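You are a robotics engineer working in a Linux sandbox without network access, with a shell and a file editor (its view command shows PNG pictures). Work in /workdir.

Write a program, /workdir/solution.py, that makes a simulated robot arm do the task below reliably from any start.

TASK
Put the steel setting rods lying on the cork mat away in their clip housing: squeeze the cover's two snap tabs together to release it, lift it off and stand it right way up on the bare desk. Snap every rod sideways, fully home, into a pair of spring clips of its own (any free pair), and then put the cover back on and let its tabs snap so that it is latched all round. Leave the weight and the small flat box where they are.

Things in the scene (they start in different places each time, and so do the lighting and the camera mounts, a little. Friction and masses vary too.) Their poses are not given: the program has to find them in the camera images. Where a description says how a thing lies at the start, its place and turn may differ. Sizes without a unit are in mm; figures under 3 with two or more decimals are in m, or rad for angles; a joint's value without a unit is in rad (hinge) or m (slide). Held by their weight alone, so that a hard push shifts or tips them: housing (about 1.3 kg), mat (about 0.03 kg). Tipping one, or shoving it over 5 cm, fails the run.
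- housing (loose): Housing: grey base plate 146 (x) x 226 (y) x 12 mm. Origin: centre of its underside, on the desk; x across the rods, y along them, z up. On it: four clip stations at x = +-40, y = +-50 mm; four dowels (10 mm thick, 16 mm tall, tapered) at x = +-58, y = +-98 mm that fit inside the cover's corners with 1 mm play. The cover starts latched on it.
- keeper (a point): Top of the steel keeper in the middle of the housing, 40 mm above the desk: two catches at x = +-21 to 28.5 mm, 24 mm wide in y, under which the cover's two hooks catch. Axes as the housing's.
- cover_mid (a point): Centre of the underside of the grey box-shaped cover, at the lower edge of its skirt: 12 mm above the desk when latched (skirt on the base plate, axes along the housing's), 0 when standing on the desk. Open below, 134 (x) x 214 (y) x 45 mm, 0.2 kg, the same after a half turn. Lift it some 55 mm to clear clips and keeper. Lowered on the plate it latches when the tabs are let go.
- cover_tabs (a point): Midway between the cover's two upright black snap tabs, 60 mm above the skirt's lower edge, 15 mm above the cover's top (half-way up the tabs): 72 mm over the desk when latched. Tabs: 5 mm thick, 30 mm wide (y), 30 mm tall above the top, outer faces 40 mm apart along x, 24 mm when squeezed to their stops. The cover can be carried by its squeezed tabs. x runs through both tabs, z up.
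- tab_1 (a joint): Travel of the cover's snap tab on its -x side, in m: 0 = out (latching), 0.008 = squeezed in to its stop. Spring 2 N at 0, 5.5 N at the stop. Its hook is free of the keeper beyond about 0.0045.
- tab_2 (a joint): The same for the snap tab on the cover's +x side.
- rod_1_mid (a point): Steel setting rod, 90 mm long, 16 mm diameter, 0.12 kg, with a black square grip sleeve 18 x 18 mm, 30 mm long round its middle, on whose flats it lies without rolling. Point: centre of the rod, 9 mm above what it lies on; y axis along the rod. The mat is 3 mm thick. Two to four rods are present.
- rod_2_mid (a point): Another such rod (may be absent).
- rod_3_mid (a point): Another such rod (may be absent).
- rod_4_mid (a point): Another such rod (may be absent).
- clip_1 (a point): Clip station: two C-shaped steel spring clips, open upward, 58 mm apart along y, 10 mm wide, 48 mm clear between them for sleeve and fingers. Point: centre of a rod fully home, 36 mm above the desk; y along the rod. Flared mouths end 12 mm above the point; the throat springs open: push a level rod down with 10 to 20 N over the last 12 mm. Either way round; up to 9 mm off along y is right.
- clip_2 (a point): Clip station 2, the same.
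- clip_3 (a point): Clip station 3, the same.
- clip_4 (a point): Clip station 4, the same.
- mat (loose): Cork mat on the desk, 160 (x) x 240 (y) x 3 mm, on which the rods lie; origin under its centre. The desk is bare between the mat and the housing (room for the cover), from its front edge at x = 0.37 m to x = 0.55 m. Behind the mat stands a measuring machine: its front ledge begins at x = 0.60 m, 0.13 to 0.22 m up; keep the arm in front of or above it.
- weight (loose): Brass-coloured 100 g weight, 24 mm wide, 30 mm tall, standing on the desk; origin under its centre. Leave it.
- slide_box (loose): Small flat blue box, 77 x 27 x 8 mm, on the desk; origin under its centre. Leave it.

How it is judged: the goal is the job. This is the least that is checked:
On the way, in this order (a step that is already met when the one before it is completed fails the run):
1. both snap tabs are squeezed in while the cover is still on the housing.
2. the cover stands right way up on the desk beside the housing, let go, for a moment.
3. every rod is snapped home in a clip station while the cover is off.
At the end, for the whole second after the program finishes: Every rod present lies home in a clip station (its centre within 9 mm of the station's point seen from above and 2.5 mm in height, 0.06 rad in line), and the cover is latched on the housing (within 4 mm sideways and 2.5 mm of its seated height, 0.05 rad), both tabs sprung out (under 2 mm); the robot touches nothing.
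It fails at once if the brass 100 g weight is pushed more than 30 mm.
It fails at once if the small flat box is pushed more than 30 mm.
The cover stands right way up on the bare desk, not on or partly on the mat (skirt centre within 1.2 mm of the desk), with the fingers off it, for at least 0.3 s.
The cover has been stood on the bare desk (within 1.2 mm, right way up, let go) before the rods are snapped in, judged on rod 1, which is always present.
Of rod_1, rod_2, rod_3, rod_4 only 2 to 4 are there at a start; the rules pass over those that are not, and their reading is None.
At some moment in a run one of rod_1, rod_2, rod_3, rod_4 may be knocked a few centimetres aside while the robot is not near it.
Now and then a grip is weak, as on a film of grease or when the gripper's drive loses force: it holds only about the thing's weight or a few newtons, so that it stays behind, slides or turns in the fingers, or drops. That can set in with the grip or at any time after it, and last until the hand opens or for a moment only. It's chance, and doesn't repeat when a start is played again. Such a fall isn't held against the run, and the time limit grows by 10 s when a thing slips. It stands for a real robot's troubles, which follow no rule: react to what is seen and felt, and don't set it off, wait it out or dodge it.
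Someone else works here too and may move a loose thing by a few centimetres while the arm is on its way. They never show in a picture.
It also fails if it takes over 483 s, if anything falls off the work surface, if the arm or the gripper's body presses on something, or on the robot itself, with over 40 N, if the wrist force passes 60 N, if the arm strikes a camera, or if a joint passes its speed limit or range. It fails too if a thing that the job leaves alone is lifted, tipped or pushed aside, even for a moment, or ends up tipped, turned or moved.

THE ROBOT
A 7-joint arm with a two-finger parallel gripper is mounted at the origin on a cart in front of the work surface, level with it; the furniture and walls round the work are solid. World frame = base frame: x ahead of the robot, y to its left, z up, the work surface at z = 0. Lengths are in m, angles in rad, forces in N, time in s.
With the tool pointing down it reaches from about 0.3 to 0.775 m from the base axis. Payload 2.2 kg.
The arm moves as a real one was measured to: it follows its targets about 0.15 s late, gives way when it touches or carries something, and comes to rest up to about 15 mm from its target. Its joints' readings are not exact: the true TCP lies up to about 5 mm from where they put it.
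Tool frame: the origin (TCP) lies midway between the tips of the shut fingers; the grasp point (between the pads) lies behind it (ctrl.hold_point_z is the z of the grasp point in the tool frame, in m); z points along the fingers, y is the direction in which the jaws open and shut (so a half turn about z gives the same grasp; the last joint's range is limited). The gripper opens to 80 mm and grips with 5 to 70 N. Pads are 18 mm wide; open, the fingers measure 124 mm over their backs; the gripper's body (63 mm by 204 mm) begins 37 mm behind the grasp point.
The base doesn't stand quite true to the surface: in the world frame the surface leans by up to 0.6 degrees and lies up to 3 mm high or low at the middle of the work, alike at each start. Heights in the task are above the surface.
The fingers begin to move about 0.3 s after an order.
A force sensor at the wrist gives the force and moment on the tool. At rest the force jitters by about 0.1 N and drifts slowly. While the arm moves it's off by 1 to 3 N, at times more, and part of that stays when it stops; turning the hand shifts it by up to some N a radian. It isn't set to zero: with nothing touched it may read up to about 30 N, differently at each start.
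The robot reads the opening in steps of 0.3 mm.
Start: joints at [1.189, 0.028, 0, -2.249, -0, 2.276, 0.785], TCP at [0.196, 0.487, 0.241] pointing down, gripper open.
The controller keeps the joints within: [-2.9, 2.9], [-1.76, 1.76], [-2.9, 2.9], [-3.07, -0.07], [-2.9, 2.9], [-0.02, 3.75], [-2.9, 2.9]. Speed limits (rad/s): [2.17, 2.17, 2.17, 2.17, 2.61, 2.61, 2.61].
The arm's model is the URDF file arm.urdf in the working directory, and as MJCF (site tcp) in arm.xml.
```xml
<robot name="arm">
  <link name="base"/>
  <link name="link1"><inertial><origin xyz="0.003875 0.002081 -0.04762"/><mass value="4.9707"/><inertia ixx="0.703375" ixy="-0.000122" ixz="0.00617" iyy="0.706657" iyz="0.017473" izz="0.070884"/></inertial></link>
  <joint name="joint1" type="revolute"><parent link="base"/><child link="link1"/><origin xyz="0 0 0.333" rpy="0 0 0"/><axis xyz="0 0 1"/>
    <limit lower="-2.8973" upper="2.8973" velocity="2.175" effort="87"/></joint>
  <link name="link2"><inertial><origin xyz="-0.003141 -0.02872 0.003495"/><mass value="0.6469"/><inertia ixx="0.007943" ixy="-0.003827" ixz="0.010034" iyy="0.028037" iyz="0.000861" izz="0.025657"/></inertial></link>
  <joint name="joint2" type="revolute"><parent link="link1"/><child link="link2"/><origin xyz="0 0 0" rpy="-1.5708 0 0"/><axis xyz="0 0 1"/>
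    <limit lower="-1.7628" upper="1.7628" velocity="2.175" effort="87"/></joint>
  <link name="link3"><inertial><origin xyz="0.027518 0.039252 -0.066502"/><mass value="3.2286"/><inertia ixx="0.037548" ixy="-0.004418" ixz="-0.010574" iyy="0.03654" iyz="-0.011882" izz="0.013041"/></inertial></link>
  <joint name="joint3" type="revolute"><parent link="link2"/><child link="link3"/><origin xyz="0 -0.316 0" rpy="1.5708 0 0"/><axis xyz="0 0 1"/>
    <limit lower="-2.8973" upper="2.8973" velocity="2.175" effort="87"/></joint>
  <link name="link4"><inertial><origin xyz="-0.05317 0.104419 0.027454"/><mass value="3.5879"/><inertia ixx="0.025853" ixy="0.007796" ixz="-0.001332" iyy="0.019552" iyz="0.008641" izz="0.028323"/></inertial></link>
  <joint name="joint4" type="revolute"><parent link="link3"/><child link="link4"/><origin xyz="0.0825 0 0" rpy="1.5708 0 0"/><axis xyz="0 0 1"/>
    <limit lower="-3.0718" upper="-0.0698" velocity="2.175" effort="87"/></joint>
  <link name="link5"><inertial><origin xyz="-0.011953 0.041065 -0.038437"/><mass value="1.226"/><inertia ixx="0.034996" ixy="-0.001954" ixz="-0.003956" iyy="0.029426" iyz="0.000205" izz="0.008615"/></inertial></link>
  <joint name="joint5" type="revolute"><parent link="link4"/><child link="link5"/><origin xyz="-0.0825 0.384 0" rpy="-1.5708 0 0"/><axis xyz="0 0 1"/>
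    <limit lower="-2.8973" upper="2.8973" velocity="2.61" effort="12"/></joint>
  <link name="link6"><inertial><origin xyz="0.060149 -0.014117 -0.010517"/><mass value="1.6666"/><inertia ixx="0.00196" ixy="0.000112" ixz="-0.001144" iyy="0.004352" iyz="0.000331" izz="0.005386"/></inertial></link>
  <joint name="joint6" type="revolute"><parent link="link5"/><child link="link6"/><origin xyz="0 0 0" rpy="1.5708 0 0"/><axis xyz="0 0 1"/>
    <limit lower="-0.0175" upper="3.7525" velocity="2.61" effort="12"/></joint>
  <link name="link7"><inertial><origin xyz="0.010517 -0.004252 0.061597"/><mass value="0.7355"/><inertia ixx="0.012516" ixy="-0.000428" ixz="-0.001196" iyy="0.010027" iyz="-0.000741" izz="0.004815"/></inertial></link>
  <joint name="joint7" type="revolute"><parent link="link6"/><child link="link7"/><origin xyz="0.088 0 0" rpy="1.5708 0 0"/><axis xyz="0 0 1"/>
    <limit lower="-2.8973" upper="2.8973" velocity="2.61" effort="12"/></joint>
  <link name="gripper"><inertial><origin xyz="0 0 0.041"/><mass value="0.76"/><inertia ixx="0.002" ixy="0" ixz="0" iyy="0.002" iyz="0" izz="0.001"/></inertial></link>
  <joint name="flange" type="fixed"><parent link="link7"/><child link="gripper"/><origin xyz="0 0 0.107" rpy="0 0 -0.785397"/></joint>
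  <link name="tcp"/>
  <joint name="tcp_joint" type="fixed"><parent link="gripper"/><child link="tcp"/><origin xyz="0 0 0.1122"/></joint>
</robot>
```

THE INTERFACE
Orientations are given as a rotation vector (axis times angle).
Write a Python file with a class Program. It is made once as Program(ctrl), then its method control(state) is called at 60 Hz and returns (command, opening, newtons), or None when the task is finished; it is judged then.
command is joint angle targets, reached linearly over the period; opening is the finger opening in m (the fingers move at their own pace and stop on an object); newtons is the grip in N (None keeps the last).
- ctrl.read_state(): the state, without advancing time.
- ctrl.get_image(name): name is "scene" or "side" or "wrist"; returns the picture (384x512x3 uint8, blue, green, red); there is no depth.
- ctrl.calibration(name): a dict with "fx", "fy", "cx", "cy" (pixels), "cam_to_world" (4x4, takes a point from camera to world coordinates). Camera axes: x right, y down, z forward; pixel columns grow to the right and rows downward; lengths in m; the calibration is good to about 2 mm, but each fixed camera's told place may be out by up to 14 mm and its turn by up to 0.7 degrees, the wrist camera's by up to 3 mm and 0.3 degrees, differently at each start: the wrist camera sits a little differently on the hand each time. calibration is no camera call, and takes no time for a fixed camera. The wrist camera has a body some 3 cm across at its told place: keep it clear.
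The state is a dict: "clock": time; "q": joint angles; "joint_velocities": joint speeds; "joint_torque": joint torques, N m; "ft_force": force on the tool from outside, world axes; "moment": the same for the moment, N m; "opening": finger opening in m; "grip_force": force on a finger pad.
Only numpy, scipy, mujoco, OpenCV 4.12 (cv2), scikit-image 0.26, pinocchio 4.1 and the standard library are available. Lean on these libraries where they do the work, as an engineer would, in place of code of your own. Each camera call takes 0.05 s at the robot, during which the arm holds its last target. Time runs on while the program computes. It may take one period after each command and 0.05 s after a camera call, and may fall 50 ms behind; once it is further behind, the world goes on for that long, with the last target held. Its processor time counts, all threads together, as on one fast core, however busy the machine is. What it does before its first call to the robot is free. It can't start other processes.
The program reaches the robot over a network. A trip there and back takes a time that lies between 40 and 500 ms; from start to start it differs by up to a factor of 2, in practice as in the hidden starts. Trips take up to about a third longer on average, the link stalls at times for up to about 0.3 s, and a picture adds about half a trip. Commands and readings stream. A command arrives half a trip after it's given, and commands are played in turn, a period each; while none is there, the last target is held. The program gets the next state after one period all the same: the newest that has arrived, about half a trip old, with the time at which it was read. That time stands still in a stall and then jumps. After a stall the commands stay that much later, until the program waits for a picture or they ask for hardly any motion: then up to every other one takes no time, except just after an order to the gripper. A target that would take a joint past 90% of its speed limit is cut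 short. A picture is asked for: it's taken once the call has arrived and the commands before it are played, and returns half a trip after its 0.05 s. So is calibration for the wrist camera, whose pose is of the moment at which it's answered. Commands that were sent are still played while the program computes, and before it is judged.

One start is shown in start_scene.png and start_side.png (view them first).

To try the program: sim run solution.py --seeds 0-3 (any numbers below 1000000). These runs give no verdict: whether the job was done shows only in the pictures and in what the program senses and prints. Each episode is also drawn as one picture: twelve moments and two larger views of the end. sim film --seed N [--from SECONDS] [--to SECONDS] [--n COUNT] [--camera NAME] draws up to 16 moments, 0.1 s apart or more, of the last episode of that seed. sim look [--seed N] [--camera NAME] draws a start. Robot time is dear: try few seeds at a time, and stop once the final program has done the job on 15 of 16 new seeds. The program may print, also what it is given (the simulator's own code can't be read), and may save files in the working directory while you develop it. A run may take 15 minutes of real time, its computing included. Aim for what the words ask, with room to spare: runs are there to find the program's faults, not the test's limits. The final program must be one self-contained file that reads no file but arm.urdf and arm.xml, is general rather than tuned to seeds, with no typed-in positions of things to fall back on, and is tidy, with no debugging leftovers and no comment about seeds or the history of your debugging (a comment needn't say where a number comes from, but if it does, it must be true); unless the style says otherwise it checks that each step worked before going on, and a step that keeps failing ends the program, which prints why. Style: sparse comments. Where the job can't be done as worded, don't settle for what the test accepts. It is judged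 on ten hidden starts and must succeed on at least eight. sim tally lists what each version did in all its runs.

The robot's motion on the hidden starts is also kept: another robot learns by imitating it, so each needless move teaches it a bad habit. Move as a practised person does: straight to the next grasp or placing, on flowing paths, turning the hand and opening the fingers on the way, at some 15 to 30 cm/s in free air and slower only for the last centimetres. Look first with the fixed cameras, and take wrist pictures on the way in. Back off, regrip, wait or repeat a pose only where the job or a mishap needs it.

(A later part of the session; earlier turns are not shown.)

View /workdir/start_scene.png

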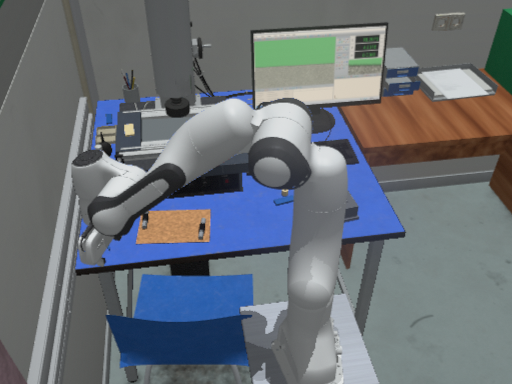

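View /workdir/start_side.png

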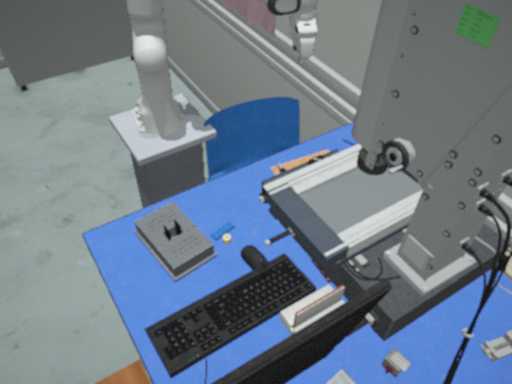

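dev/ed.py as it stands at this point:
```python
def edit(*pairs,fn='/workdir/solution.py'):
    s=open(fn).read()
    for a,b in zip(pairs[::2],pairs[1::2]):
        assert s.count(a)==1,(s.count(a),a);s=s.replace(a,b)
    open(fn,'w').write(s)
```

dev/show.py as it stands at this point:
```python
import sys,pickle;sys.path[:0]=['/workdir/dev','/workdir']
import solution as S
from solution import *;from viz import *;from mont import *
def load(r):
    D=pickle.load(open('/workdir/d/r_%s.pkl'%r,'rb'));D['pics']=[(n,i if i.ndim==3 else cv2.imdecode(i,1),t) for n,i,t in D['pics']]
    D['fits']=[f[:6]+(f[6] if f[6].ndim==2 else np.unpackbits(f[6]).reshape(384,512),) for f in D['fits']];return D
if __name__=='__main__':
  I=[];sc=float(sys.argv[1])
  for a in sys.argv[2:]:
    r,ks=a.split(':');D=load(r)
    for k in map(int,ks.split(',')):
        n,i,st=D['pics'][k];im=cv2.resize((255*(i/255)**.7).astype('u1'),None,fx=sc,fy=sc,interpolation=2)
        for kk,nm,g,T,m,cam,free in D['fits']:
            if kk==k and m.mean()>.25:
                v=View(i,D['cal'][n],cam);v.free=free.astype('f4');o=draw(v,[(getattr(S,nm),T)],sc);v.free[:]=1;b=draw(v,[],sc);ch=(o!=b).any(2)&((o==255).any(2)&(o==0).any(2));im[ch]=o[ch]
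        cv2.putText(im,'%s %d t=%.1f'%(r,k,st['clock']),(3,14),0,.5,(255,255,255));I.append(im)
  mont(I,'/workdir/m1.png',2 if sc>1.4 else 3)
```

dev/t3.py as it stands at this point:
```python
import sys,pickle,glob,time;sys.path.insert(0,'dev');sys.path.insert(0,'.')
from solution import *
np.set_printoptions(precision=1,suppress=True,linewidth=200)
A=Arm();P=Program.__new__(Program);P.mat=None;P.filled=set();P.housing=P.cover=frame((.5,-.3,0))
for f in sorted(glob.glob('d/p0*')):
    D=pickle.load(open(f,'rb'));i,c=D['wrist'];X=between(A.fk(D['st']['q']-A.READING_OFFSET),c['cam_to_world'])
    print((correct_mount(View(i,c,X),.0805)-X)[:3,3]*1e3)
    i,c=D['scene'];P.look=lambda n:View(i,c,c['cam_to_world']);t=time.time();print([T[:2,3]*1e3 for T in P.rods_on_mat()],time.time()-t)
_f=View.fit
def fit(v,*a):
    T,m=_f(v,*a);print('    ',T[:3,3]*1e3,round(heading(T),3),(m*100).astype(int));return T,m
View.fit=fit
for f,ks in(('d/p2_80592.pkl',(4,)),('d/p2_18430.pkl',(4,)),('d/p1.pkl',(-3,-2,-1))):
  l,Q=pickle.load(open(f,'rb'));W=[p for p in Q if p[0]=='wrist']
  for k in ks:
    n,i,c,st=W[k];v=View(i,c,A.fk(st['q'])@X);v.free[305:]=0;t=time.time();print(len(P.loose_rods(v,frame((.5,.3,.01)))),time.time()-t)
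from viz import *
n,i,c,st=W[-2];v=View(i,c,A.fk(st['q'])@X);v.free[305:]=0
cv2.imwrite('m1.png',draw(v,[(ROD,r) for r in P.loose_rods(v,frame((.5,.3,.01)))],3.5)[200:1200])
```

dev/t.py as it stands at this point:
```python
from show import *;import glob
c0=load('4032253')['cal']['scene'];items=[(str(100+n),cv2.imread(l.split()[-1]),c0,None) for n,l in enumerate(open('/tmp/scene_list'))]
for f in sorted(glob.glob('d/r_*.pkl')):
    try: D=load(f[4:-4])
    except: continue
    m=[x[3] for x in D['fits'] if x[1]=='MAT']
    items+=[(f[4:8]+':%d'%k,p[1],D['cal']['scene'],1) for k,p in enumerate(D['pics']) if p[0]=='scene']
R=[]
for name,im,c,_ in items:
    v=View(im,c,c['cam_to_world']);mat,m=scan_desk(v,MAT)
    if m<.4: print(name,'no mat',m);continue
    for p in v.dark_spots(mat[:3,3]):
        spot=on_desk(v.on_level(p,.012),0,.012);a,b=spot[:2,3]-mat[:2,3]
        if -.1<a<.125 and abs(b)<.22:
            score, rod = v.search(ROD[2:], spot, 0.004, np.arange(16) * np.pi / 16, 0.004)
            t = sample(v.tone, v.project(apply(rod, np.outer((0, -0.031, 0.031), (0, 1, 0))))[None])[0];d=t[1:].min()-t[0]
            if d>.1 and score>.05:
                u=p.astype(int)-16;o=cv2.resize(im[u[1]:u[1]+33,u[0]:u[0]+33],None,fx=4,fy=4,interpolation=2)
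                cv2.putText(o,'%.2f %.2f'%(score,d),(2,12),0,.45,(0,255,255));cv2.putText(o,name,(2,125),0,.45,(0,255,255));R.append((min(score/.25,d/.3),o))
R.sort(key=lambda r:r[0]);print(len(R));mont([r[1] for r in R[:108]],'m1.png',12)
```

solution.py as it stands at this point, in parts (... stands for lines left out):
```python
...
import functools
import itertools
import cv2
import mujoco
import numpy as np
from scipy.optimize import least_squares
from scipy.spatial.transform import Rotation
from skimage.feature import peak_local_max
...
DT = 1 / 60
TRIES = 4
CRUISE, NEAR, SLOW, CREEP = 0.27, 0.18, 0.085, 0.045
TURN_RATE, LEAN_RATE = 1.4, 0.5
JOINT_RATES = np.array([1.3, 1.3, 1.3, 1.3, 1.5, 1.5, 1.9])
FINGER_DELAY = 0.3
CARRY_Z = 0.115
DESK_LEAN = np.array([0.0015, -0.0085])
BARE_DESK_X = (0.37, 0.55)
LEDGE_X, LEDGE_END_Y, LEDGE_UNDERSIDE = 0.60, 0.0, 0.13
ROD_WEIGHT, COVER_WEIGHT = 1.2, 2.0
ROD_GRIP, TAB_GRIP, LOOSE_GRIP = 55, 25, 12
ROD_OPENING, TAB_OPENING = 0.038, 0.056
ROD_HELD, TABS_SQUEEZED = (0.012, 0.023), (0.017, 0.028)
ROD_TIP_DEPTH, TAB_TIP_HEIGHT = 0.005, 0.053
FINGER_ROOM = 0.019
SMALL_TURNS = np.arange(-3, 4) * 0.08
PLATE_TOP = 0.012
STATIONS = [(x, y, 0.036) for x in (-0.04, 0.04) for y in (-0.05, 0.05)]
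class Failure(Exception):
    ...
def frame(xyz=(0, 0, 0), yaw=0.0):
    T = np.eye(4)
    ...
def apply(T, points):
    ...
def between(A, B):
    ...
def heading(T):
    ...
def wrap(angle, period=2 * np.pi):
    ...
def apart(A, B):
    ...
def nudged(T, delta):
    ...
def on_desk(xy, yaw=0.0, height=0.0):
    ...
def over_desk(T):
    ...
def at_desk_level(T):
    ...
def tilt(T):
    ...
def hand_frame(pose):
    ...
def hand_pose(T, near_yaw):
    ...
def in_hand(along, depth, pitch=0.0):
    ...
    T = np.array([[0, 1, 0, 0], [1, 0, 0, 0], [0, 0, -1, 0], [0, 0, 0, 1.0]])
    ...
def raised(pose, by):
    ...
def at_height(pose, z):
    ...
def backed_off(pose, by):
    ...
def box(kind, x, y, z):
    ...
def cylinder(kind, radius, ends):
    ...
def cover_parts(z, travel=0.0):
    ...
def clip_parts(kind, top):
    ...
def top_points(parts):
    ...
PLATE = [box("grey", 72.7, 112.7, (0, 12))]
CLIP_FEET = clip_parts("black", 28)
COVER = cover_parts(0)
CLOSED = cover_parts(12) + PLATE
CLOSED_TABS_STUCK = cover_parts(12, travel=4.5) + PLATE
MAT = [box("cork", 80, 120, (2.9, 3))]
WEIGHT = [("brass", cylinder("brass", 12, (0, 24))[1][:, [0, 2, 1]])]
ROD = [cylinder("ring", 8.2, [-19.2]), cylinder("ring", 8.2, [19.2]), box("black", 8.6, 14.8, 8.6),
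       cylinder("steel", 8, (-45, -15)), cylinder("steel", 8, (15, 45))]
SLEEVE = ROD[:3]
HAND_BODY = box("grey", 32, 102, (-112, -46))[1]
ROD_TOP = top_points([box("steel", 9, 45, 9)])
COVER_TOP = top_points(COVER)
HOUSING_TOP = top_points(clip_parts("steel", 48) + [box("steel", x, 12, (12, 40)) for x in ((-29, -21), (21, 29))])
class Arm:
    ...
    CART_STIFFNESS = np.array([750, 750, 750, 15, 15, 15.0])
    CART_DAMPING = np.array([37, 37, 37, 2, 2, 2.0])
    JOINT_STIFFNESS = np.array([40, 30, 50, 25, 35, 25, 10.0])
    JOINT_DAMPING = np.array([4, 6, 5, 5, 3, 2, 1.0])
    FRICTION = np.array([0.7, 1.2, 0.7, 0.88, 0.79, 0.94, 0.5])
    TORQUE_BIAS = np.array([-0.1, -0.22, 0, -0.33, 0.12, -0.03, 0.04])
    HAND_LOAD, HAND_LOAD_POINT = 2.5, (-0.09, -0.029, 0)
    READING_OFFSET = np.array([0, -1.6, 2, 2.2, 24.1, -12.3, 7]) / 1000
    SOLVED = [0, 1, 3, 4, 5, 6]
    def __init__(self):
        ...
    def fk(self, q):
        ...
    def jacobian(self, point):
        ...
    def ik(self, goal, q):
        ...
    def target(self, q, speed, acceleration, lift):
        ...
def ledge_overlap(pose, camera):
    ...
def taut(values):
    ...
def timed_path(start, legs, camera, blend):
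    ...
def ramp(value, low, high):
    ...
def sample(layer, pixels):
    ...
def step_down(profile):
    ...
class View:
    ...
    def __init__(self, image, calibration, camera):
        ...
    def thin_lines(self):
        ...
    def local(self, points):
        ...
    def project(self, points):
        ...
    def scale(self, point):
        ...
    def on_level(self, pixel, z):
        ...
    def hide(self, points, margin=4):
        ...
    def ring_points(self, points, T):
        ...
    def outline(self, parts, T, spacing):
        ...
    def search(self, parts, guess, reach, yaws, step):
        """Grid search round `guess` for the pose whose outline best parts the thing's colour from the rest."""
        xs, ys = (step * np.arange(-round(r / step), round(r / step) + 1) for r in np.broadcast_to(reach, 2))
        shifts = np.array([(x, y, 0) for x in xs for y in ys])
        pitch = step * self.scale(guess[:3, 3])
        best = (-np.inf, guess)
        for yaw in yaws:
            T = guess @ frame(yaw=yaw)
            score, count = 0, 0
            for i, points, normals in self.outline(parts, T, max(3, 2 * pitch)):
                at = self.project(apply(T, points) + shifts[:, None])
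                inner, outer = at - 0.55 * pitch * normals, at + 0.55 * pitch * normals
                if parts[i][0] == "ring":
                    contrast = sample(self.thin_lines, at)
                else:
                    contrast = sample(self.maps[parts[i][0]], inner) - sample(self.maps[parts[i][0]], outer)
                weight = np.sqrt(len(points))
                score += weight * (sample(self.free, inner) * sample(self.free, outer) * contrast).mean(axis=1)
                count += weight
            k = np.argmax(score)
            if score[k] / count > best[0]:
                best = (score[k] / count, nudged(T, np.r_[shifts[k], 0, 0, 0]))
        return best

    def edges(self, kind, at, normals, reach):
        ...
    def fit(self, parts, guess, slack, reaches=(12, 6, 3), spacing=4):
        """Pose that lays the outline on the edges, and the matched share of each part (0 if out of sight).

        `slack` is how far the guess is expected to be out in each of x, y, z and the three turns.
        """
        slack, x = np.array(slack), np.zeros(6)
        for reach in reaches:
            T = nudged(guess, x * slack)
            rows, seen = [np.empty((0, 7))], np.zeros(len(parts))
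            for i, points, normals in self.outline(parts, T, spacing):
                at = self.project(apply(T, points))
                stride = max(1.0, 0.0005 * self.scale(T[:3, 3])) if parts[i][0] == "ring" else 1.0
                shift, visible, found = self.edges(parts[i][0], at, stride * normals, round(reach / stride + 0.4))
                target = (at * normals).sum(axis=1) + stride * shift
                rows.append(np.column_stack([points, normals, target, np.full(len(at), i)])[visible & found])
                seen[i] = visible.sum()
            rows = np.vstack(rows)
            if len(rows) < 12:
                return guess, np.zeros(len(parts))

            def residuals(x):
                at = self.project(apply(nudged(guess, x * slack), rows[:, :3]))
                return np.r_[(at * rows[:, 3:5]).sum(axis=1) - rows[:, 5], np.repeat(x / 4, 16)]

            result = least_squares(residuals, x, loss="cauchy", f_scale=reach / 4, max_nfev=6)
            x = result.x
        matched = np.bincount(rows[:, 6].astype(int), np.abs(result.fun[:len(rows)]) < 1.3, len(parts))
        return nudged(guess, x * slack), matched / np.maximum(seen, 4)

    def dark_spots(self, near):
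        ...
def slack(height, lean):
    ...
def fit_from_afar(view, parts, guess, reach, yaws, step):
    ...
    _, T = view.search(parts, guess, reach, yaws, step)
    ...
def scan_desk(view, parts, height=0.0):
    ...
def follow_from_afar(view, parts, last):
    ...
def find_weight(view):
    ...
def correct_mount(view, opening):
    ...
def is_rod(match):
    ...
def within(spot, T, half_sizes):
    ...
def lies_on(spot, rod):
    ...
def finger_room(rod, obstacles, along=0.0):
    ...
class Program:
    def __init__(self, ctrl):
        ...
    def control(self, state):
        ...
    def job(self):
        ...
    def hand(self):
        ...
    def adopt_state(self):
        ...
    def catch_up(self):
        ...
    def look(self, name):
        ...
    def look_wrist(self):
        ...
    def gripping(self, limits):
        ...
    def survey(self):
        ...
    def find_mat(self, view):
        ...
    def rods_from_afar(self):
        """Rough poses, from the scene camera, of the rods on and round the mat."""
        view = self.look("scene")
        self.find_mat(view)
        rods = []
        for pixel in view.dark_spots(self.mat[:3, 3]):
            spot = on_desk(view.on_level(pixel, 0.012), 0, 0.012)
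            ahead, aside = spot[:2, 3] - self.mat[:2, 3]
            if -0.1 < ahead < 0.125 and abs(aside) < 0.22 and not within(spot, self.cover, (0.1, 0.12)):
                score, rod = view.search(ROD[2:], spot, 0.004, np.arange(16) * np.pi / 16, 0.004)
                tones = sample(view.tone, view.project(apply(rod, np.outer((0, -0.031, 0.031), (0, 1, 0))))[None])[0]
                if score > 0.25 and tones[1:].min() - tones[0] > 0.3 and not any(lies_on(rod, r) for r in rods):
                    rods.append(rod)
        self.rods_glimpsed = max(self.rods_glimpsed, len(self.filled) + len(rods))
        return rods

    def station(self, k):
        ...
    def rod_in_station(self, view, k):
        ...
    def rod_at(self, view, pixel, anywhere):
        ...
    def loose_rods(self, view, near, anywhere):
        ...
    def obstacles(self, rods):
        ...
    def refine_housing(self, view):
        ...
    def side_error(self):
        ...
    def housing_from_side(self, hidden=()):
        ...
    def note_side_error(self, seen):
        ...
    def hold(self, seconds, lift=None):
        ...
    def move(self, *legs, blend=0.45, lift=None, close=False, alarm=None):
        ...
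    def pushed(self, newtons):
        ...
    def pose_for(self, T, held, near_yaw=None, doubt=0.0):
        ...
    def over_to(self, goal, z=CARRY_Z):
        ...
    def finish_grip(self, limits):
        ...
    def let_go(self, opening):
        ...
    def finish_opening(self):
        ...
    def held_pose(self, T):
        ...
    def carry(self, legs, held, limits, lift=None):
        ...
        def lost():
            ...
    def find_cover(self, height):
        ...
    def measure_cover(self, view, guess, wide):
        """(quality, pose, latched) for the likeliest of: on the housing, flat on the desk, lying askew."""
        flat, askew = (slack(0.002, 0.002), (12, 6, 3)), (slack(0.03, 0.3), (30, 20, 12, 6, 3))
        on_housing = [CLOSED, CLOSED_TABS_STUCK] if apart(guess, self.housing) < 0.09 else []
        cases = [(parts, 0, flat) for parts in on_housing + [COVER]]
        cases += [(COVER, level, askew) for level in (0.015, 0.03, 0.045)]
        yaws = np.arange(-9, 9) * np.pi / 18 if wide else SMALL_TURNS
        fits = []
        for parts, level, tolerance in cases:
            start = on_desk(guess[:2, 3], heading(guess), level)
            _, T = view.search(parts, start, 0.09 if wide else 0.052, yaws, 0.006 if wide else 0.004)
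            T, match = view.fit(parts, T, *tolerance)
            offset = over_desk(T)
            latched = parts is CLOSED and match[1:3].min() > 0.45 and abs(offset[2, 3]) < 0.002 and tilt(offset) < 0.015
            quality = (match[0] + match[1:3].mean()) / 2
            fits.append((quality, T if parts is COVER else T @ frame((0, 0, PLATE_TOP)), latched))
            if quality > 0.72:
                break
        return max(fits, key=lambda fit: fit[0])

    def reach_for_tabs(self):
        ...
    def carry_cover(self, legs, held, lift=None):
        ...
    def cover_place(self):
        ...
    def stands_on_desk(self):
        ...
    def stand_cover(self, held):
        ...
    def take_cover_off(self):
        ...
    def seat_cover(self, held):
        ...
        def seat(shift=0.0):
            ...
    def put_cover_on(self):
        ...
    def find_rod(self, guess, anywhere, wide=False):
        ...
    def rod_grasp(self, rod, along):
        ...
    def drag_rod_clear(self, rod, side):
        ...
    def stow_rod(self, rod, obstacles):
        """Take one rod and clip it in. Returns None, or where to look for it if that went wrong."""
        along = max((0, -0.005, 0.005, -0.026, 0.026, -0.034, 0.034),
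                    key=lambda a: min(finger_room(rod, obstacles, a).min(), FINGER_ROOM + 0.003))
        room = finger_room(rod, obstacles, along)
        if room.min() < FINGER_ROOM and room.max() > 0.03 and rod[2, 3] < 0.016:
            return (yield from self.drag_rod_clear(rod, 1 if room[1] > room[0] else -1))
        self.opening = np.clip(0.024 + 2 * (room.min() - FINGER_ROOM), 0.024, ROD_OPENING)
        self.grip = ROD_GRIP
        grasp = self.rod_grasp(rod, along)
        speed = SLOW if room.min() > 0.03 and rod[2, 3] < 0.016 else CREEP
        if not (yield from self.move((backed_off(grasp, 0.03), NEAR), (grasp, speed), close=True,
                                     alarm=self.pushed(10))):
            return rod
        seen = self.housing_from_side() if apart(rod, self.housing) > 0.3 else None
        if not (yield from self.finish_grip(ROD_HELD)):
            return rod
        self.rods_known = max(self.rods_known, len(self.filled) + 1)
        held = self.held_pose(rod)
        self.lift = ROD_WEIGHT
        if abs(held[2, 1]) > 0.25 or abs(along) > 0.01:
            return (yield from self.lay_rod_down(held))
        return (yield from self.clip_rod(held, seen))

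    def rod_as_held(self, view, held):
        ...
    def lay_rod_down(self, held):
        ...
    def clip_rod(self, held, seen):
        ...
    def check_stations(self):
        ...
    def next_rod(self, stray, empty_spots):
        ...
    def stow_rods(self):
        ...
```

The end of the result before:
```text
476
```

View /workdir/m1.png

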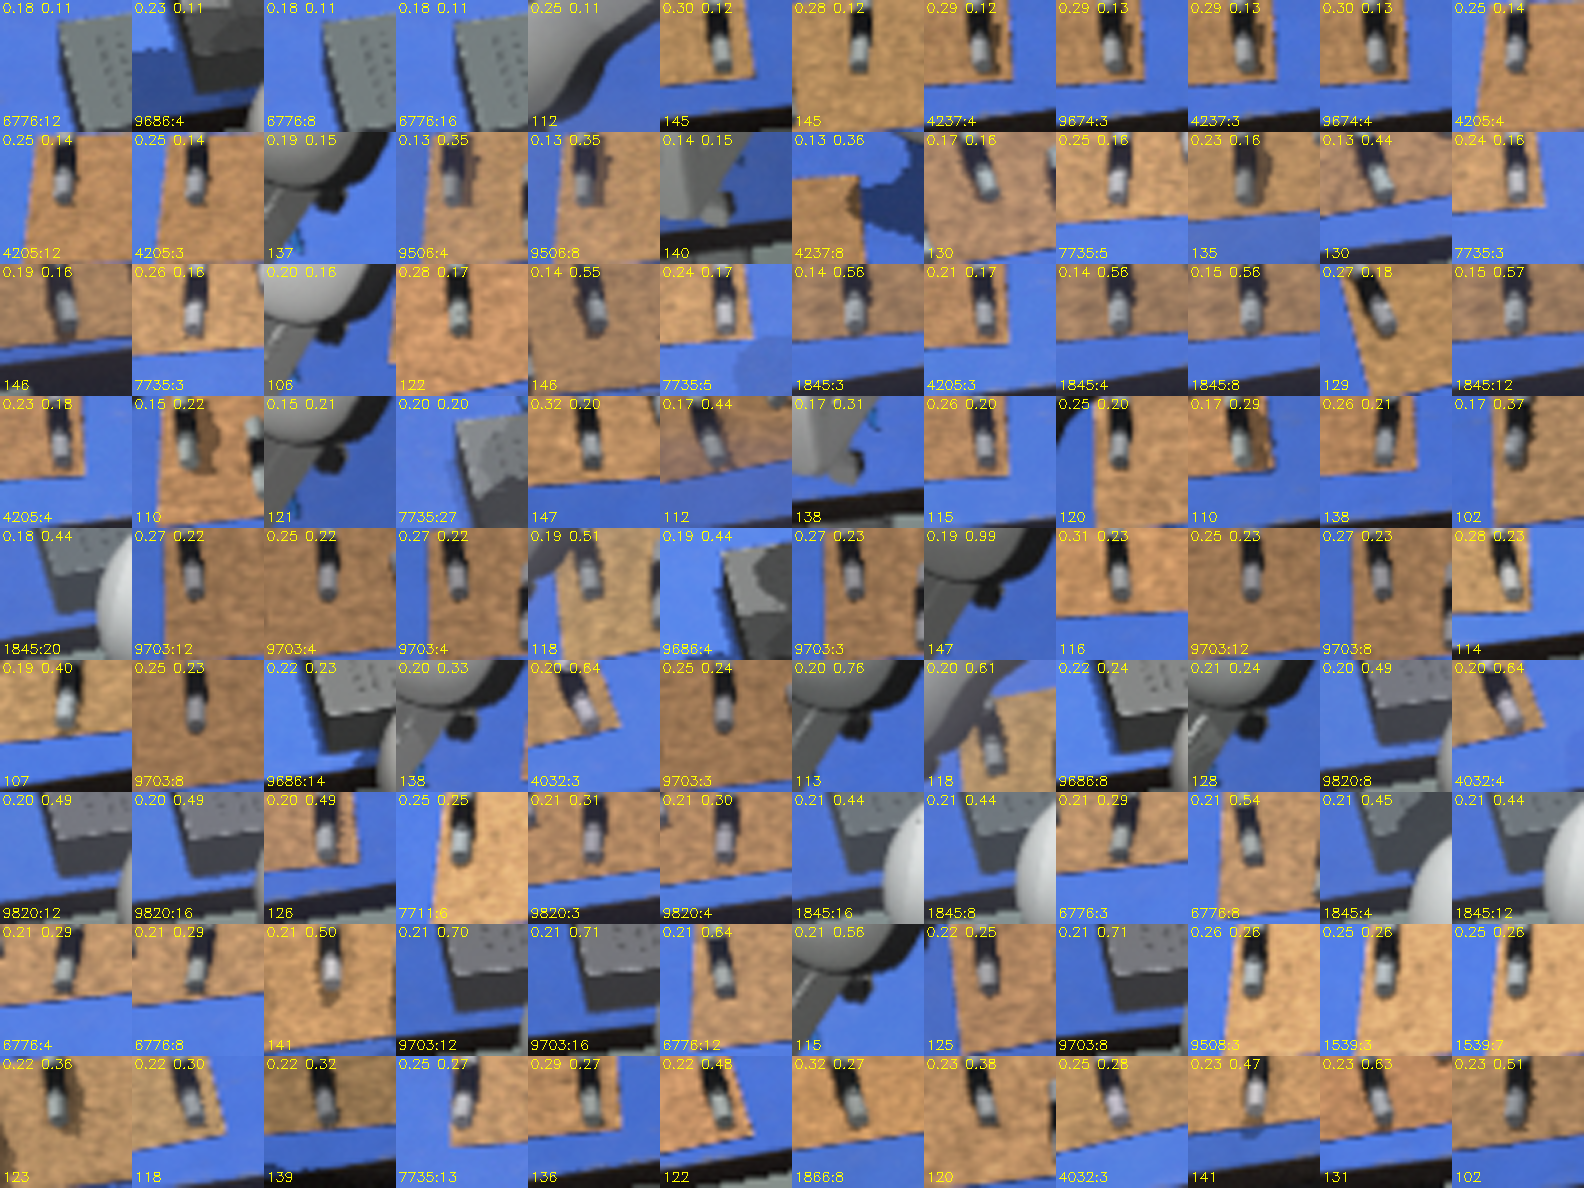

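```bash
cd /workdir && python3 - <<'E'
s=open('dev/t.py').read()
s=s.replace("    for p in v.dark_spots","    rods=[]\n    for p in v.dark_spots").replace("if d>.1 and score>.05:","if d>.2 and score>.08 and b>-.17 and not any(lies_on(rod,r) for r in rods):\n                rods.append(rod)").replace("R[:108]","R[:60]")
open('dev/t.py','w').write(s)
E
python3 dev/t.py
```

View /workdir/m1.png

```text
299
```

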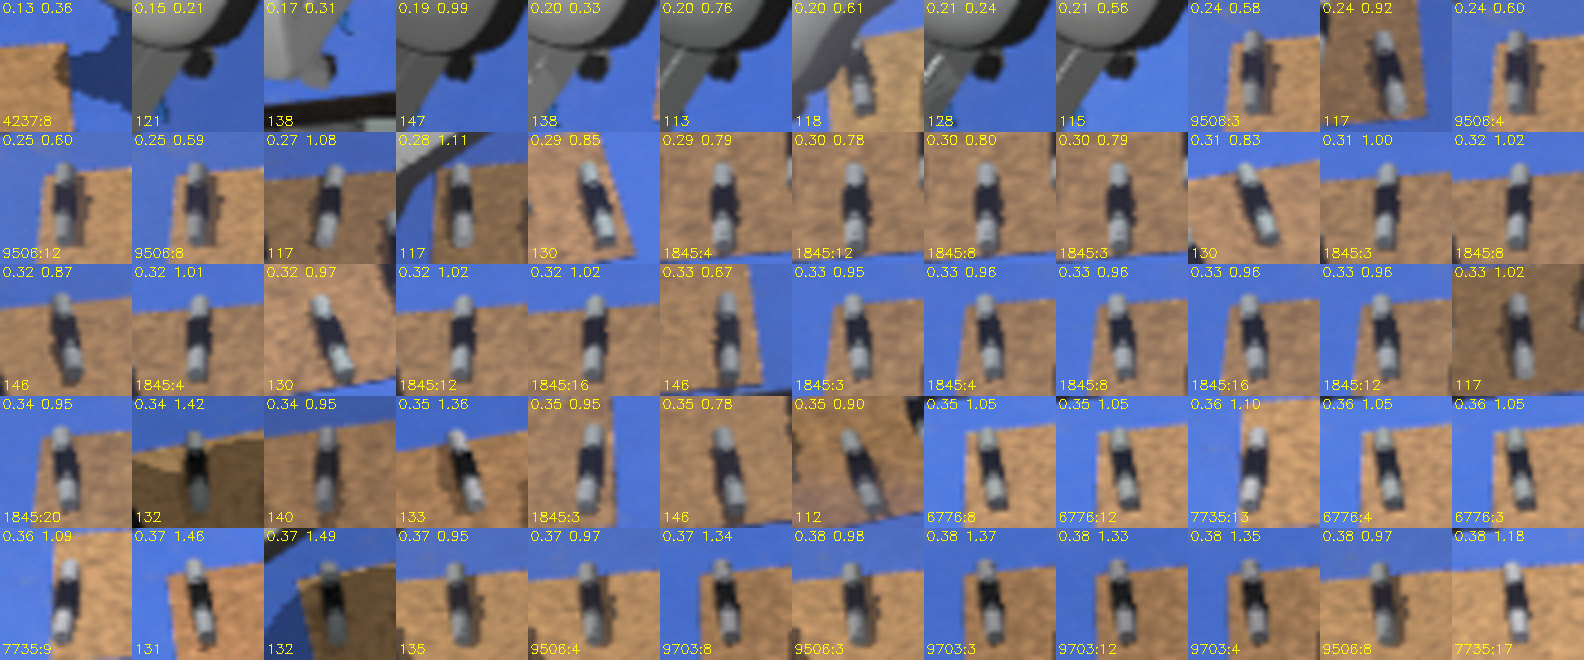

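```bash
cd /workdir && cat > dev/e.py <<'E'
from ed import edit
edit('if score > 0.25 and tones','if score > 0.15 and tones')
edit('''        flat, askew = (slack''','''        view.hide(apply(on_desk((BARE_DESK_X[0], guess[1, 3])), box("floor", (-150, -8), 200, 0)[1]), 1)
        flat, askew = (slack''')
edit('''            fits.append((quality, T if parts is COVER else T @ frame((0, 0, PLATE_TOP)), latched))
            if quality > 0.72:
                break
        return max(fits, key=lambda fit: fit[0])
''','''            if quality > best[0] + 0.03:
                best = (quality, T if parts is COVER else T @ frame((0, 0, PLATE_TOP)), latched)
            if quality > 0.72:
                break
        return best
''')
edit('''        fits = []
        for parts, level, tolerance in cases:''','''        best = (0.0, guess, False)
        for parts, level, tolerance in cases:''')
edit('''        """Take one rod and clip it in. Returns None, or where to look for it if that went wrong."""
''','''        """Take one rod and clip it in, unless it lies home. Returns None, or where to look for it next."""
        for k in range(len(STATIONS)):
            if within(rod, self.station(k), (0.002, 0.005)) and abs(between(self.station(k), rod)[2, 3] + 0.001) < 0.0025:
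                self.filled.add(k)
                return None
'''.replace("            if within(rod, self.station(k), (0.002, 0.005)) and abs(between(self.station(k), rod)[2, 3] + 0.001) < 0.0025:","            x, y, z = between(self.station(k), rod)[:3, 3]\n            if abs(x) < 0.002 and abs(y) < 0.005 and -0.0035 < z < 0.0015:"))
E
PYTHONPATH=dev python3 dev/e.py; cat > dev/t.py <<'E'
from show import *;import glob
np.set_printoptions(precision=1,suppress=True,linewidth=220)
P=Program.__new__(Program)
for f in sorted(glob.glob('d/r_*.pkl')):
    try: D=load(f[4:-4])
    except: continue
    done=set();H=[x[3] for x in D['fits'] if x[1]=='CLOSED' and D['pics'][x[0]][0]=='wrist']
    if not H: continue
    P.housing=H[0]
    for k,nm,g,T,m,cam,free in D['fits']:
        if nm in('COVER','CLOSED') and D['pics'][k][0]=='wrist' and k not in done:
            done.add(k);v=View(D['pics'][k][1],D['cal']['wrist'],cam);v.free=free.astype('f4')
            q,C,l=P.measure_cover(v,g,False);o=over_desk(C)
            print(f[4:-4],k,nm,'%.2f'%q,l,C[:3,3]*1e3,'d',(C[:2,3]-T[:2,3])*1e3,'z %.1f tilt %.3f'%(o[2,3]*1e3,tilt(o)))
E
python3 dev/t.py
```

```text
1539535 2 CLOSED 0.93 True [ 568.5 -251.1   12.3] d [-0.1  0. ] z 12.4 tilt 0.001
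1539535 4 COVER 0.83 False [ 537.9 -165.    21. ] d [ 28.1 -41. ] z 21.2 tilt 0.323
1539535 5 COVER 0.84 False [ 538.2 -163.8   20.3] d [-0.7 -2.2] z 20.5 tilt 0.310
1845477 2 CLOSED 0.93 True [ 552.7 -304.5   11.8] d [-0. -0.] z 12.1 tilt 0.002
1845477 28 COVER 0.91 False [456.7 -22.7  -0.5] d [0. 0.] z 0.2 tilt 0.001
1845477 31 CLOSED 0.94 True [ 554.2 -305.5   11.8] d [-0.2  0. ] z 12.1 tilt 0.001
1866549 2 CLOSED 0.99 True [ 577.8 -236.9   12.3] d [-0.1 -0. ] z 12.3 tilt 0.001
1866549 42 COVER 0.90 False [457.   20.2  -0.3] d [-0.  0.] z 0.3 tilt 0.002
1866549 45 CLOSED 0.99 True [ 577.5 -237.1   12.4] d [-0.1 -0. ] z 12.3 tilt 0.002
4032253 2 CLOSED 0.92 True [ 569.4 -289.    12.2] d [-0.1 -0. ] z 12.3 tilt 0.001
4032253 18 COVER 0.71 False [456.9 -20.9  -0.1] d [-0.  -0.1] z 0.6 tilt 0.003
4032253 21 CLOSED 0.89 True [ 569.2 -290.    12.3] d [ 0. -0.] z 12.4 tilt 0.002
420582 2 CLOSED 0.95 True [ 583.8 -236.2   12.2] d [-0.1 -0. ] z 12.1 tilt 0.003
420582 18 COVER 0.85 False [410.6   3.   -0.6] d [-0.1  0.1] z 0.4 tilt 0.001
420582 21 CLOSED 0.93 True [ 584.3 -236.2   12.3] d [-0.1 -0. ] z 12.2 tilt 0.001
4237539 2 CLOSED 0.94 True [ 546.1 -303.4   12.2] d [-0.1  0. ] z 12.5 tilt 0.003
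4237539 31 COVER 0.91 False [460.6 -59.   -0.4] d [ 0. -0.] z 0.3 tilt 0.004
4237539 34 CLOSED 0.95 True [ 547.  -302.1   12.1] d [-0.1 -0.1] z 12.5 tilt 0.005
6776623 2 CLOSED 0.93 True [ 586.2 -249.7   12.3] d [-0. -0.] z 12.2 tilt 0.004
6776623 22 COVER 0.91 False [457.6   6.9  -0.3] d [-0.  0.] z 0.3 tilt 0.002
6776623 25 CLOSED 0.94 True [ 589.  -249.1   12.4] d [-0.2 -0. ] z 12.3 tilt 0.003
7711447 2 CLOSED 0.88 True [ 568.5 -251.1   12.4] d [-0.1  0. ] z 12.4 tilt 0.002
7711447 4 CLOSED 0.30 False [ 537.  -150.7   -4.3] d [-7.6  6.2] z -4.1 tilt 0.000
7711447 5 CLOSED 0.35 False [ 496.7 -220.6  -15.7] d [-21.9  -4.3] z -15.1 tilt 0.485
7711447 28 COVER 0.90 False [462.  -14.3  -0.2] d [-0. -0.] z 0.4 tilt 0.002
7711447 31 CLOSED 0.94 True [ 568.2 -251.2   12.4] d [-0.1  0. ] z 12.4 tilt 0.002
7735853 2 CLOSED 0.92 True [ 584.9 -292.2   12.3] d [-0.1 -0. ] z 12.2 tilt 0.001
7735853 4 COVER 0.92 False [462.  -57.2  -0.5] d [0. 0.] z 0.2 tilt 0.003
7735853 23 COVER 0.65 False [459.7 -55.4  -0.9] d [ 0.2 -0.2] z -0.2 tilt 0.002
7735853 26 CLOSED 0.68 False [ 584.8 -292.9   21.7] d [ 0.1 -0. ] z 21.7 tilt 0.016
7735853 29 COVER 0.91 False [460.3 -55.   -0.5] d [ 0. -0.] z 0.2 tilt 0.004
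7735853 32 CLOSED 0.96 True [ 584.6 -293.2   12.3] d [-0.1  0. ] z 12.3 tilt 0.004
9506219 2 CLOSED 0.94 True [ 562.7 -242.    12.1] d [-0.1 -0. ] z 12.2 tilt 0.001
9506219 19 COVER 0.91 False [420.4   6.8  -0.3] d [-0.1  0.2] z 0.6 tilt 0.000
9506219 22 CLOSED 0.99 True [ 562.5 -242.    12.1] d [-0.1 -0. ] z 12.1 tilt 0.002
9508758 2 CLOSED 0.88 True [ 568.5 -251.1   12.3] d [-0.1  0. ] z 12.4 tilt 0.002
9508758 14 COVER 0.90 False [420.7 -14.5  -0. ] d [ 0. -0.] z 0.9 tilt 0.001
9508758 17 COVER 0.90 False [421.1 -14.4  -0.1] d [-0.  0.] z 0.9 tilt 0.001
9508758 20 COVER 0.90 False [421.  -14.1  -0.1] d [-0.   0.1] z 0.9 tilt 0.000
9508758 23 COVER 0.91 False [421.1 -14.4  -0.1] d [-0.   0.1] z 0.9 tilt 0.001
9508758 26 CLOSED 0.96 True [ 568.5 -252.    12.4] d [-0.1  0. ] z 12.4 tilt 0.002
9674222 2 CLOSED 0.95 True [ 546.1 -303.5   12.2] d [-0.1  0. ] z 12.5 tilt 0.003
9674222 21 COVER 0.89 False [457.8 -15.9  -0.4] d [0. 0.] z 0.3 tilt 0.005
9686900 2 CLOSED 0.94 True [ 585.9 -287.7   12.3] d [-0.1 -0. ] z 12.2 tilt 0.001
9686900 16 COVER 0.87 False [457.6 -19.2  -0.4] d [0. 0.] z 0.2 tilt 0.003
9686900 19 CLOSED 0.94 True [ 587.3 -286.9   12.4] d [-0.1 -0.1] z 12.4 tilt 0.004
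9703905 2 CLOSED 0.94 True [ 533.3 -265.3   11.9] d [-61.7  -2.9] z 12.2 tilt 0.001
9703905 22 COVER 0.85 False [457.7   1.7  -0.1] d [0. 0.] z 0.5 tilt 0.003
9703905 25 CLOSED 0.93 True [ 533.6 -265.9   12. ] d [-0.1 -0. ] z 12.4 tilt 0.001
9820003 2 CLOSED 0.93 True [ 551.5 -288.5   11.7] d [-0.1 -0. ] z 11.9 tilt 0.001
9820003 18 COVER 0.91 False [457.3 -10.5  -0.7] d [-0.  0.] z -0.1 tilt 0.001
9820003 21 CLOSED 0.97 True [ 554.3 -288.9   11.7] d [-0.2 -0. ] z 12.0 tilt 0.002
```

```bash
cd /workdir && grep -E "fit 18 " d/r_4032253.txt; grep -E "fit 23 " d/r_7735853.txt; python3 dev/show.py 1.5 4032253:18 7735853:23
```

View /workdir/m1.png

```text
 49.40    fit 18 wrist COVER [456.9 -20.8  -0.1] [-5.8 -1.8] 0.001 [68 55 80]
 49.40    fit 18 wrist COVER [456.7 -21.1   0. ] [-3.   1.4] 0.001 [68 57 80]
 49.40    fit 18 wrist COVER [444.4  -5.7  41.1] [-26.4  10.5] -0.002 [100  33   0]
 49.40    fit 18 wrist COVER [437.  -44.7  63.2] [ -7.8 -10. ] 0.004 [100   0  38]
 67.12    fit 23 wrist COVER [459.5 -55.2   2.2] [-9.5 -2.6] 0.014 [36 80 81]
 67.12    fit 23 wrist COVER [460.1 -57.1  -0.4] [-14.    2.7] 0.001 [100  85  75]
```

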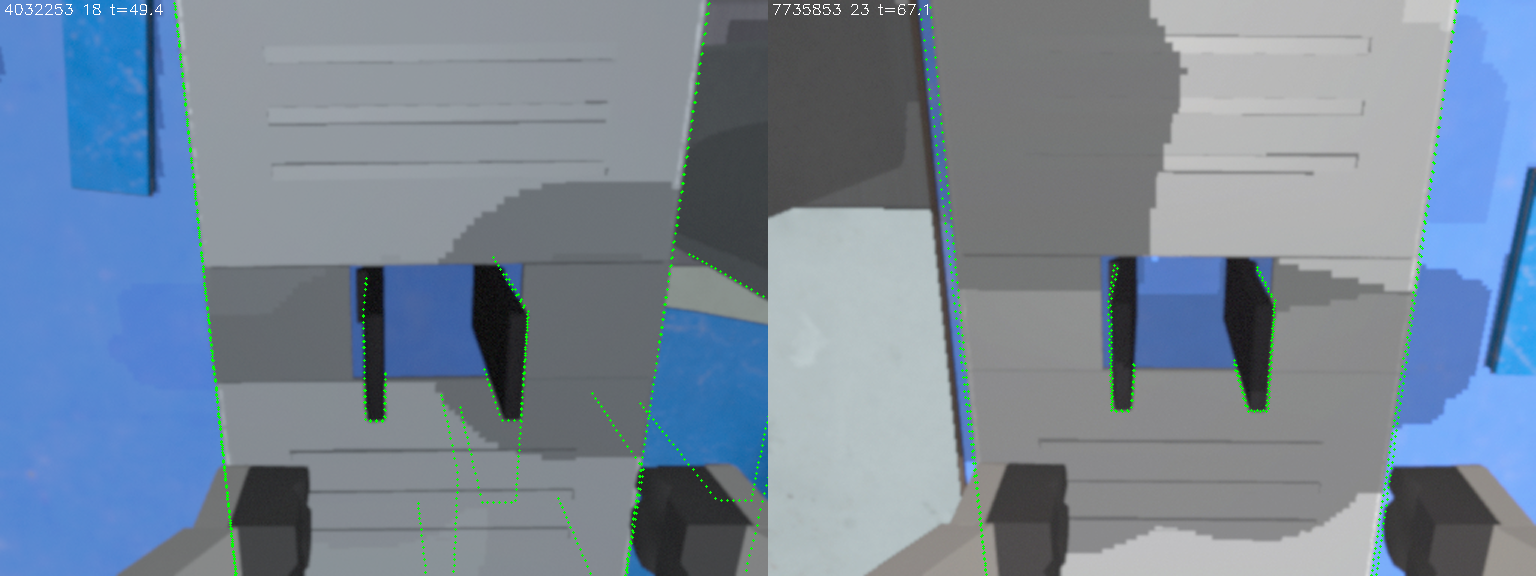

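```bash
cd /workdir && sed -i 's/box("floor", (-150, -8), 200, 0)/box("floor", (-150, 12), 200, 0)/' solution.py && python3 dev/t.py | grep -E "COVER|False"
```

```text
1539535 4 COVER 0.83 False [ 537.9 -165.    21. ] d [ 28.1 -41. ] z 21.2 tilt 0.323
1539535 5 COVER 0.84 False [ 538.2 -163.8   20.3] d [-0.7 -2.2] z 20.5 tilt 0.310
1845477 28 COVER 0.91 False [456.6 -22.4  -0.1] d [-0.1  0.3] z 0.5 tilt 0.001
1866549 42 COVER 0.92 False [456.9  20.7   0.2] d [-0.2  0.5] z 0.8 tilt 0.000
4032253 18 COVER 0.85 False [457.  -20.7  -0.4] d [0.1 0.1] z 0.3 tilt 0.001
420582 18 COVER 0.85 False [410.6   3.   -0.6] d [-0.1  0.1] z 0.4 tilt 0.001
4237539 31 COVER 0.90 False [460.3 -58.4   0.4] d [-0.3  0.6] z 1.0 tilt 0.001
6776623 22 COVER 0.89 False [457.3   7.4   0.4] d [-0.3  0.5] z 1.0 tilt 0.001
7711447 4 CLOSED 0.29 False [ 537.  -150.7   -4.3] d [-7.6  6.2] z -4.1 tilt 0.000
7711447 5 CLOSED 0.35 False [ 496.6 -220.6  -15.7] d [-21.9  -4.3] z -15.1 tilt 0.485
7711447 28 COVER 0.91 False [461.8 -14.    0.3] d [-0.3  0.3] z 0.9 tilt 0.001
7735853 4 COVER 0.93 False [461.7 -56.7   0.2] d [-0.3  0.5] z 0.9 tilt 0.001
7735853 23 COVER 0.58 False [459.1 -51.9   2.6] d [-0.5  3.3] z 3.2 tilt 0.004
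7735853 26 CLOSED 0.68 False [ 584.8 -292.9   21.7] d [ 0.1 -0. ] z 21.7 tilt 0.016
7735853 29 COVER 0.89 False [460.  -54.4   0.3] d [-0.3  0.6] z 1.0 tilt 0.001
9506219 19 COVER 0.91 False [420.4   6.8  -0.3] d [-0.1  0.2] z 0.6 tilt 0.000
9508758 14 COVER 0.90 False [420.7 -14.5  -0. ] d [ 0. -0.] z 0.9 tilt 0.001
9508758 17 COVER 0.90 False [421.1 -14.4  -0.1] d [-0.  0.] z 0.9 tilt 0.001
9508758 20 COVER 0.90 False [421.  -14.1  -0.1] d [-0.   0.1] z 0.9 tilt 0.000
9508758 23 COVER 0.91 False [421.1 -14.4  -0.1] d [-0.   0.1] z 0.9 tilt 0.001
9674222 21 COVER 0.89 False [457.4 -15.4   0.4] d [-0.4  0.6] z 1.1 tilt 0.001
9686900 16 COVER 0.84 False [457.3 -18.8   0.1] d [-0.3  0.4] z 0.8 tilt 0.001
9703905 22 COVER 0.88 False [457.5   2.5   0.9] d [-0.2  0.9] z 1.5 tilt 0.001
9820003 18 COVER 0.92 False [457.1 -10.2  -0.2] d [-0.2  0.4] z 0.4 tilt 0.001
```

```bash
cd /workdir && cat > dev/t2.py <<'E'
from show import *
np.set_printoptions(precision=2,suppress=True,linewidth=220)
D=load('7735853');k,nm,g,T,m,cam,free=[f for f in D['fits'] if f[0]==23][0]
v=View(D['pics'][k][1],D['cal']['wrist'],cam);v.free=free.astype('f4')
P=Program.__new__(Program);P.housing=frame((.58,-.29,0))
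f=View.fit
def fit(s,p,g,*a):
    T,m=f(s,p,g,*a);print(g[:3,3]*1e3,heading(g),'->',T[:3,3]*1e3,heading(T),T[:2,2],m);return T,m
View.fit=fit
P.measure_cover(v,g,False)
E
python3 dev/t2.py
```

```text
[461.96 -49.19  -0.65] -0.15792475309306162 -> [459.08 -51.92   2.56] 0.00861652709629613 [-0.01  0.  ] [0.76 0.11 0.68]
[485.96 -33.19  14.35] 0.08208331321083837 -> [494.84 -53.18  -4.09] 0.023479895176059494 [ 0.   -0.08] [0.   0.97 0.47]
[425.96 -33.19  29.35] 0.0020804403518603384 -> [421.03 -55.61  17.77] -0.02780753959395242 [0.06 0.14] [0.   0.   0.81]
[425.96 -33.19  44.35] 0.0020804403518603384 -> [424.66 -24.24  26.62] -0.02260119976460931 [ 0.01 -0.29] [0.   0.   0.71]
```

```bash
cd /workdir && cat >> dev/t2.py <<'E'
start=on_desk(g[:2,3],0.002);print(g[:3,3],heading(g))
for y in SMALL_TURNS:
    s,T=v.search(COVER,start,.052,[y],.004);print(y,s,T[:3,3]*1e3)
print(v.search(COVER,on_desk((.460,-.057),0),0,[0],.004)[0])
cv2.imwrite('m1.png',np.hstack([v.maps['grey']*v.free*200+v.free*55,(v.maps['tab']+3)*120]))
E
python3 dev/t2.py
```

View /workdir/m1.png

```text
[461.96 -49.19  -0.65] -0.15792475309306162 -> [459.08 -51.92   2.56] 0.00861652709629613 [-0.01  0.  ] [0.76 0.11 0.68]
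[485.96 -33.19  14.35] 0.08208331321083837 -> [494.84 -53.18  -4.09] 0.023479895176059494 [ 0.   -0.08] [0.   0.97 0.47]
[425.96 -33.19  29.35] 0.0020804403518603384 -> [421.03 -55.61  17.77] -0.02780753959395242 [0.06 0.14] [0.   0.   0.81]
[425.96 -33.19  44.35] 0.0020804403518603384 -> [424.66 -24.24  26.62] -0.02260119976460931 [ 0.01 -0.29] [0.   0.   0.71]
[ 0.46 -0.05 -0.  ] -0.15791325755072885
-0.24 0.2229790425078458 [461.96 -41.19  -0.65]
-0.16 0.22576282652722865 [461.96 -49.19  -0.65]
-0.08 0.1783010688594169 [425.96 -41.19  -0.65]
0.0 0.15820970119003036 [425.96 -53.19  -0.65]
0.08 0.18936076629328713 [457.96 -53.19  -0.65]
0.16 0.1659168511068062 [457.96 -53.19  -0.65]
0.24 0.14643801167415826 [461.96 -57.19  -0.65]
0.4166580100599778
[ WARN:0@1.745] global loadsave.cpp:1063 imwrite_ Unsupported depth image for selected encoder is fallbacked to CV_8U.
```

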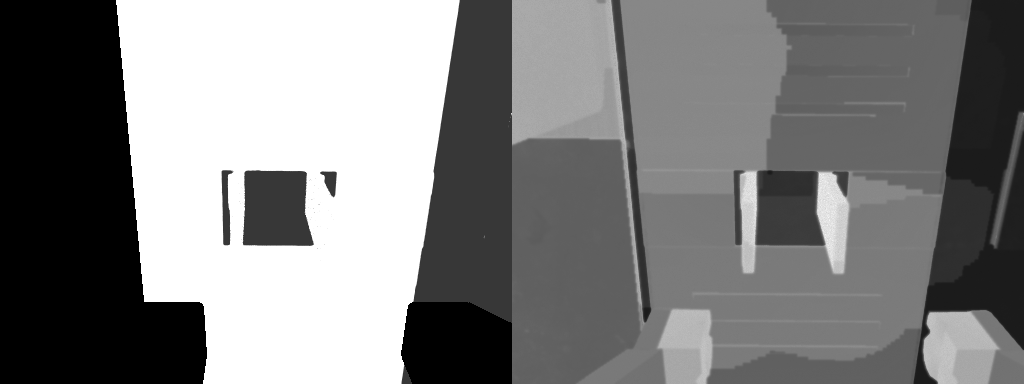

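```bash
cd /workdir && cat > dev/e.py <<'E'
from ed import edit
edit('''                inner, outer = at - 0.55 * pitch * normals, at + 0.55 * pitch * normals
''','''                across = 0.6 * step * self.scale(apply(T, points.mean(axis=0))) * normals
                inner, outer = at - across, at + across
''')
edit('''        pitch = step * self.scale(guess[:3, 3])
''','''        spacing = max(3, 2 * step * self.scale(guess[:3, 3]))
''','self.outline(parts, T, max(3, 2 * pitch))','self.outline(parts, T, spacing)')
edit('box("floor", (-150, 12), 200, 0)','box("floor", (-150, 8), 200, 0)')
E
PYTHONPATH=dev python3 dev/e.py; cat > dev/t3.py <<'E'
from show import *;import glob
np.set_printoptions(precision=1,suppress=True,linewidth=220)
P=Program.__new__(Program);rng=np.random.default_rng(0);bad=0;n=0;hb=0;hn=0
for f in sorted(glob.glob('d/r_*.pkl')):
    try: D=load(f[4:-4])
    except: continue
    H=[x[3] for x in D['fits'] if x[1]=='CLOSED' and D['pics'][x[0]][0]=='wrist']
    if not H: continue
    for k,nm,g,T,m,cam,free in D['fits']:
        if D['pics'][k][0]!='wrist': continue
        def V(): v=View(D['pics'][k][1],D['cal']['wrist'],cam);v.free=free.astype('f4');return v
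        if nm in('COVER','CLOSED') and m[0]>.45 and m[1:3].mean()>.6 and tilt(over_desk(T))<.015:
          for r in range(6):
            P.housing=H[0];d=rng.uniform(-1,1,3)*([.015,.015,.04] if r<4 else [.035,.035,.1])
            q,C,l=P.measure_cover(V(),on_desk(T[:2,3]+d[:2],heading(T)+d[2]),False);o=over_desk(C);n+=1
            if q<.72 or apart(C,T)>.002 or l!=(nm=='CLOSED'): bad+=1;print(f[4:-4],k,nm,r,'%.2f'%q,l,'d',(C[:2,3]-T[:2,3])*1e3,'z %.1f tilt %.3f'%(o[2,3]*1e3,tilt(o)))
        if nm=='PLATE' and m[0]>.8:
          for r in range(3):
            d=rng.uniform(-1,1,3)*([.002,.002,.005] if r<1 else [.035,.035,.1]);P.pose=np.zeros(6)
            P.housing=on_desk(T[:2,3]+d[:2],heading(T)+d[2],over_desk(T)[2,3]);ok=P.refine_housing(V());hn+=1
            if not ok or apart(P.housing,T)>.002: hb+=1;print(f[4:-4],k,'PLATE',r,ok,(P.housing[:2,3]-T[:2,3])*1e3,d*1e3)
print(bad,n,hb,hn)
E
python3 dev/t3.py
```

```text
1866549 35 PLATE 1 True [-46.1 -12.5] [-21.9  12.1 -61. ]
420582 10 PLATE 1 True [-13.7  -2.6] [ -7.2 -20.8  87.6]
420582 10 PLATE 2 True [-24.8  -4.8] [-28.4 -34.7 -35.4]
6776623 11 PLATE 1 False [-22.1 -18.1] [-22.1 -18.1  46.4]
6776623 18 PLATE 1 True [-30.2   5. ] [ 32.9 -30.   56.3]
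6776623 18 PLATE 2 True [-58.5   9.7] [ -1.7 -25.9 -26.8]
6776623 19 PLATE 2 True [-17.    2.9] [ 31.5 -32.9 -86.8]
9674222 19 PLATE 2 False [ 26.8 -11.6] [ 26.8 -11.6  32.5]
9674222 25 PLATE 1 False [-3.6  1.7] [ -3.6   1.7 -74.9]
9674222 25 PLATE 2 False [-2.9 19.6] [-2.9 19.6 41.2]
9674222 27 PLATE 1 True [ 4.2 -1.4] [ 32.6 -32.5  62.6]
9674222 32 PLATE 2 True [40.  -9.9] [29.9 24.3 94.1]
9674222 36 PLATE 2 False [-15.5  -6.6] [-15.5  -6.6   1.6]
9703905 2 COVER 0 0.98 True d [ 0.4 -0. ] z 12.2 tilt 0.004
9703905 2 COVER 1 0.98 True d [ 0.4 -0. ] z 12.2 tilt 0.004
9703905 2 COVER 2 0.97 True d [ 0.4 -0. ] z 12.2 tilt 0.004
9703905 2 COVER 3 0.99 True d [ 0.4 -0. ] z 12.2 tilt 0.004
9703905 2 COVER 4 0.99 True d [ 0.4 -0. ] z 12.2 tilt 0.004
9703905 7 PLATE 1 False [ 20.1 -30.1] [ 20.1 -30.1 -36.1]
9703905 7 PLATE 2 True [-30.1  -1.1] [-8.5 28.  29.3]
5 306 15 252
```

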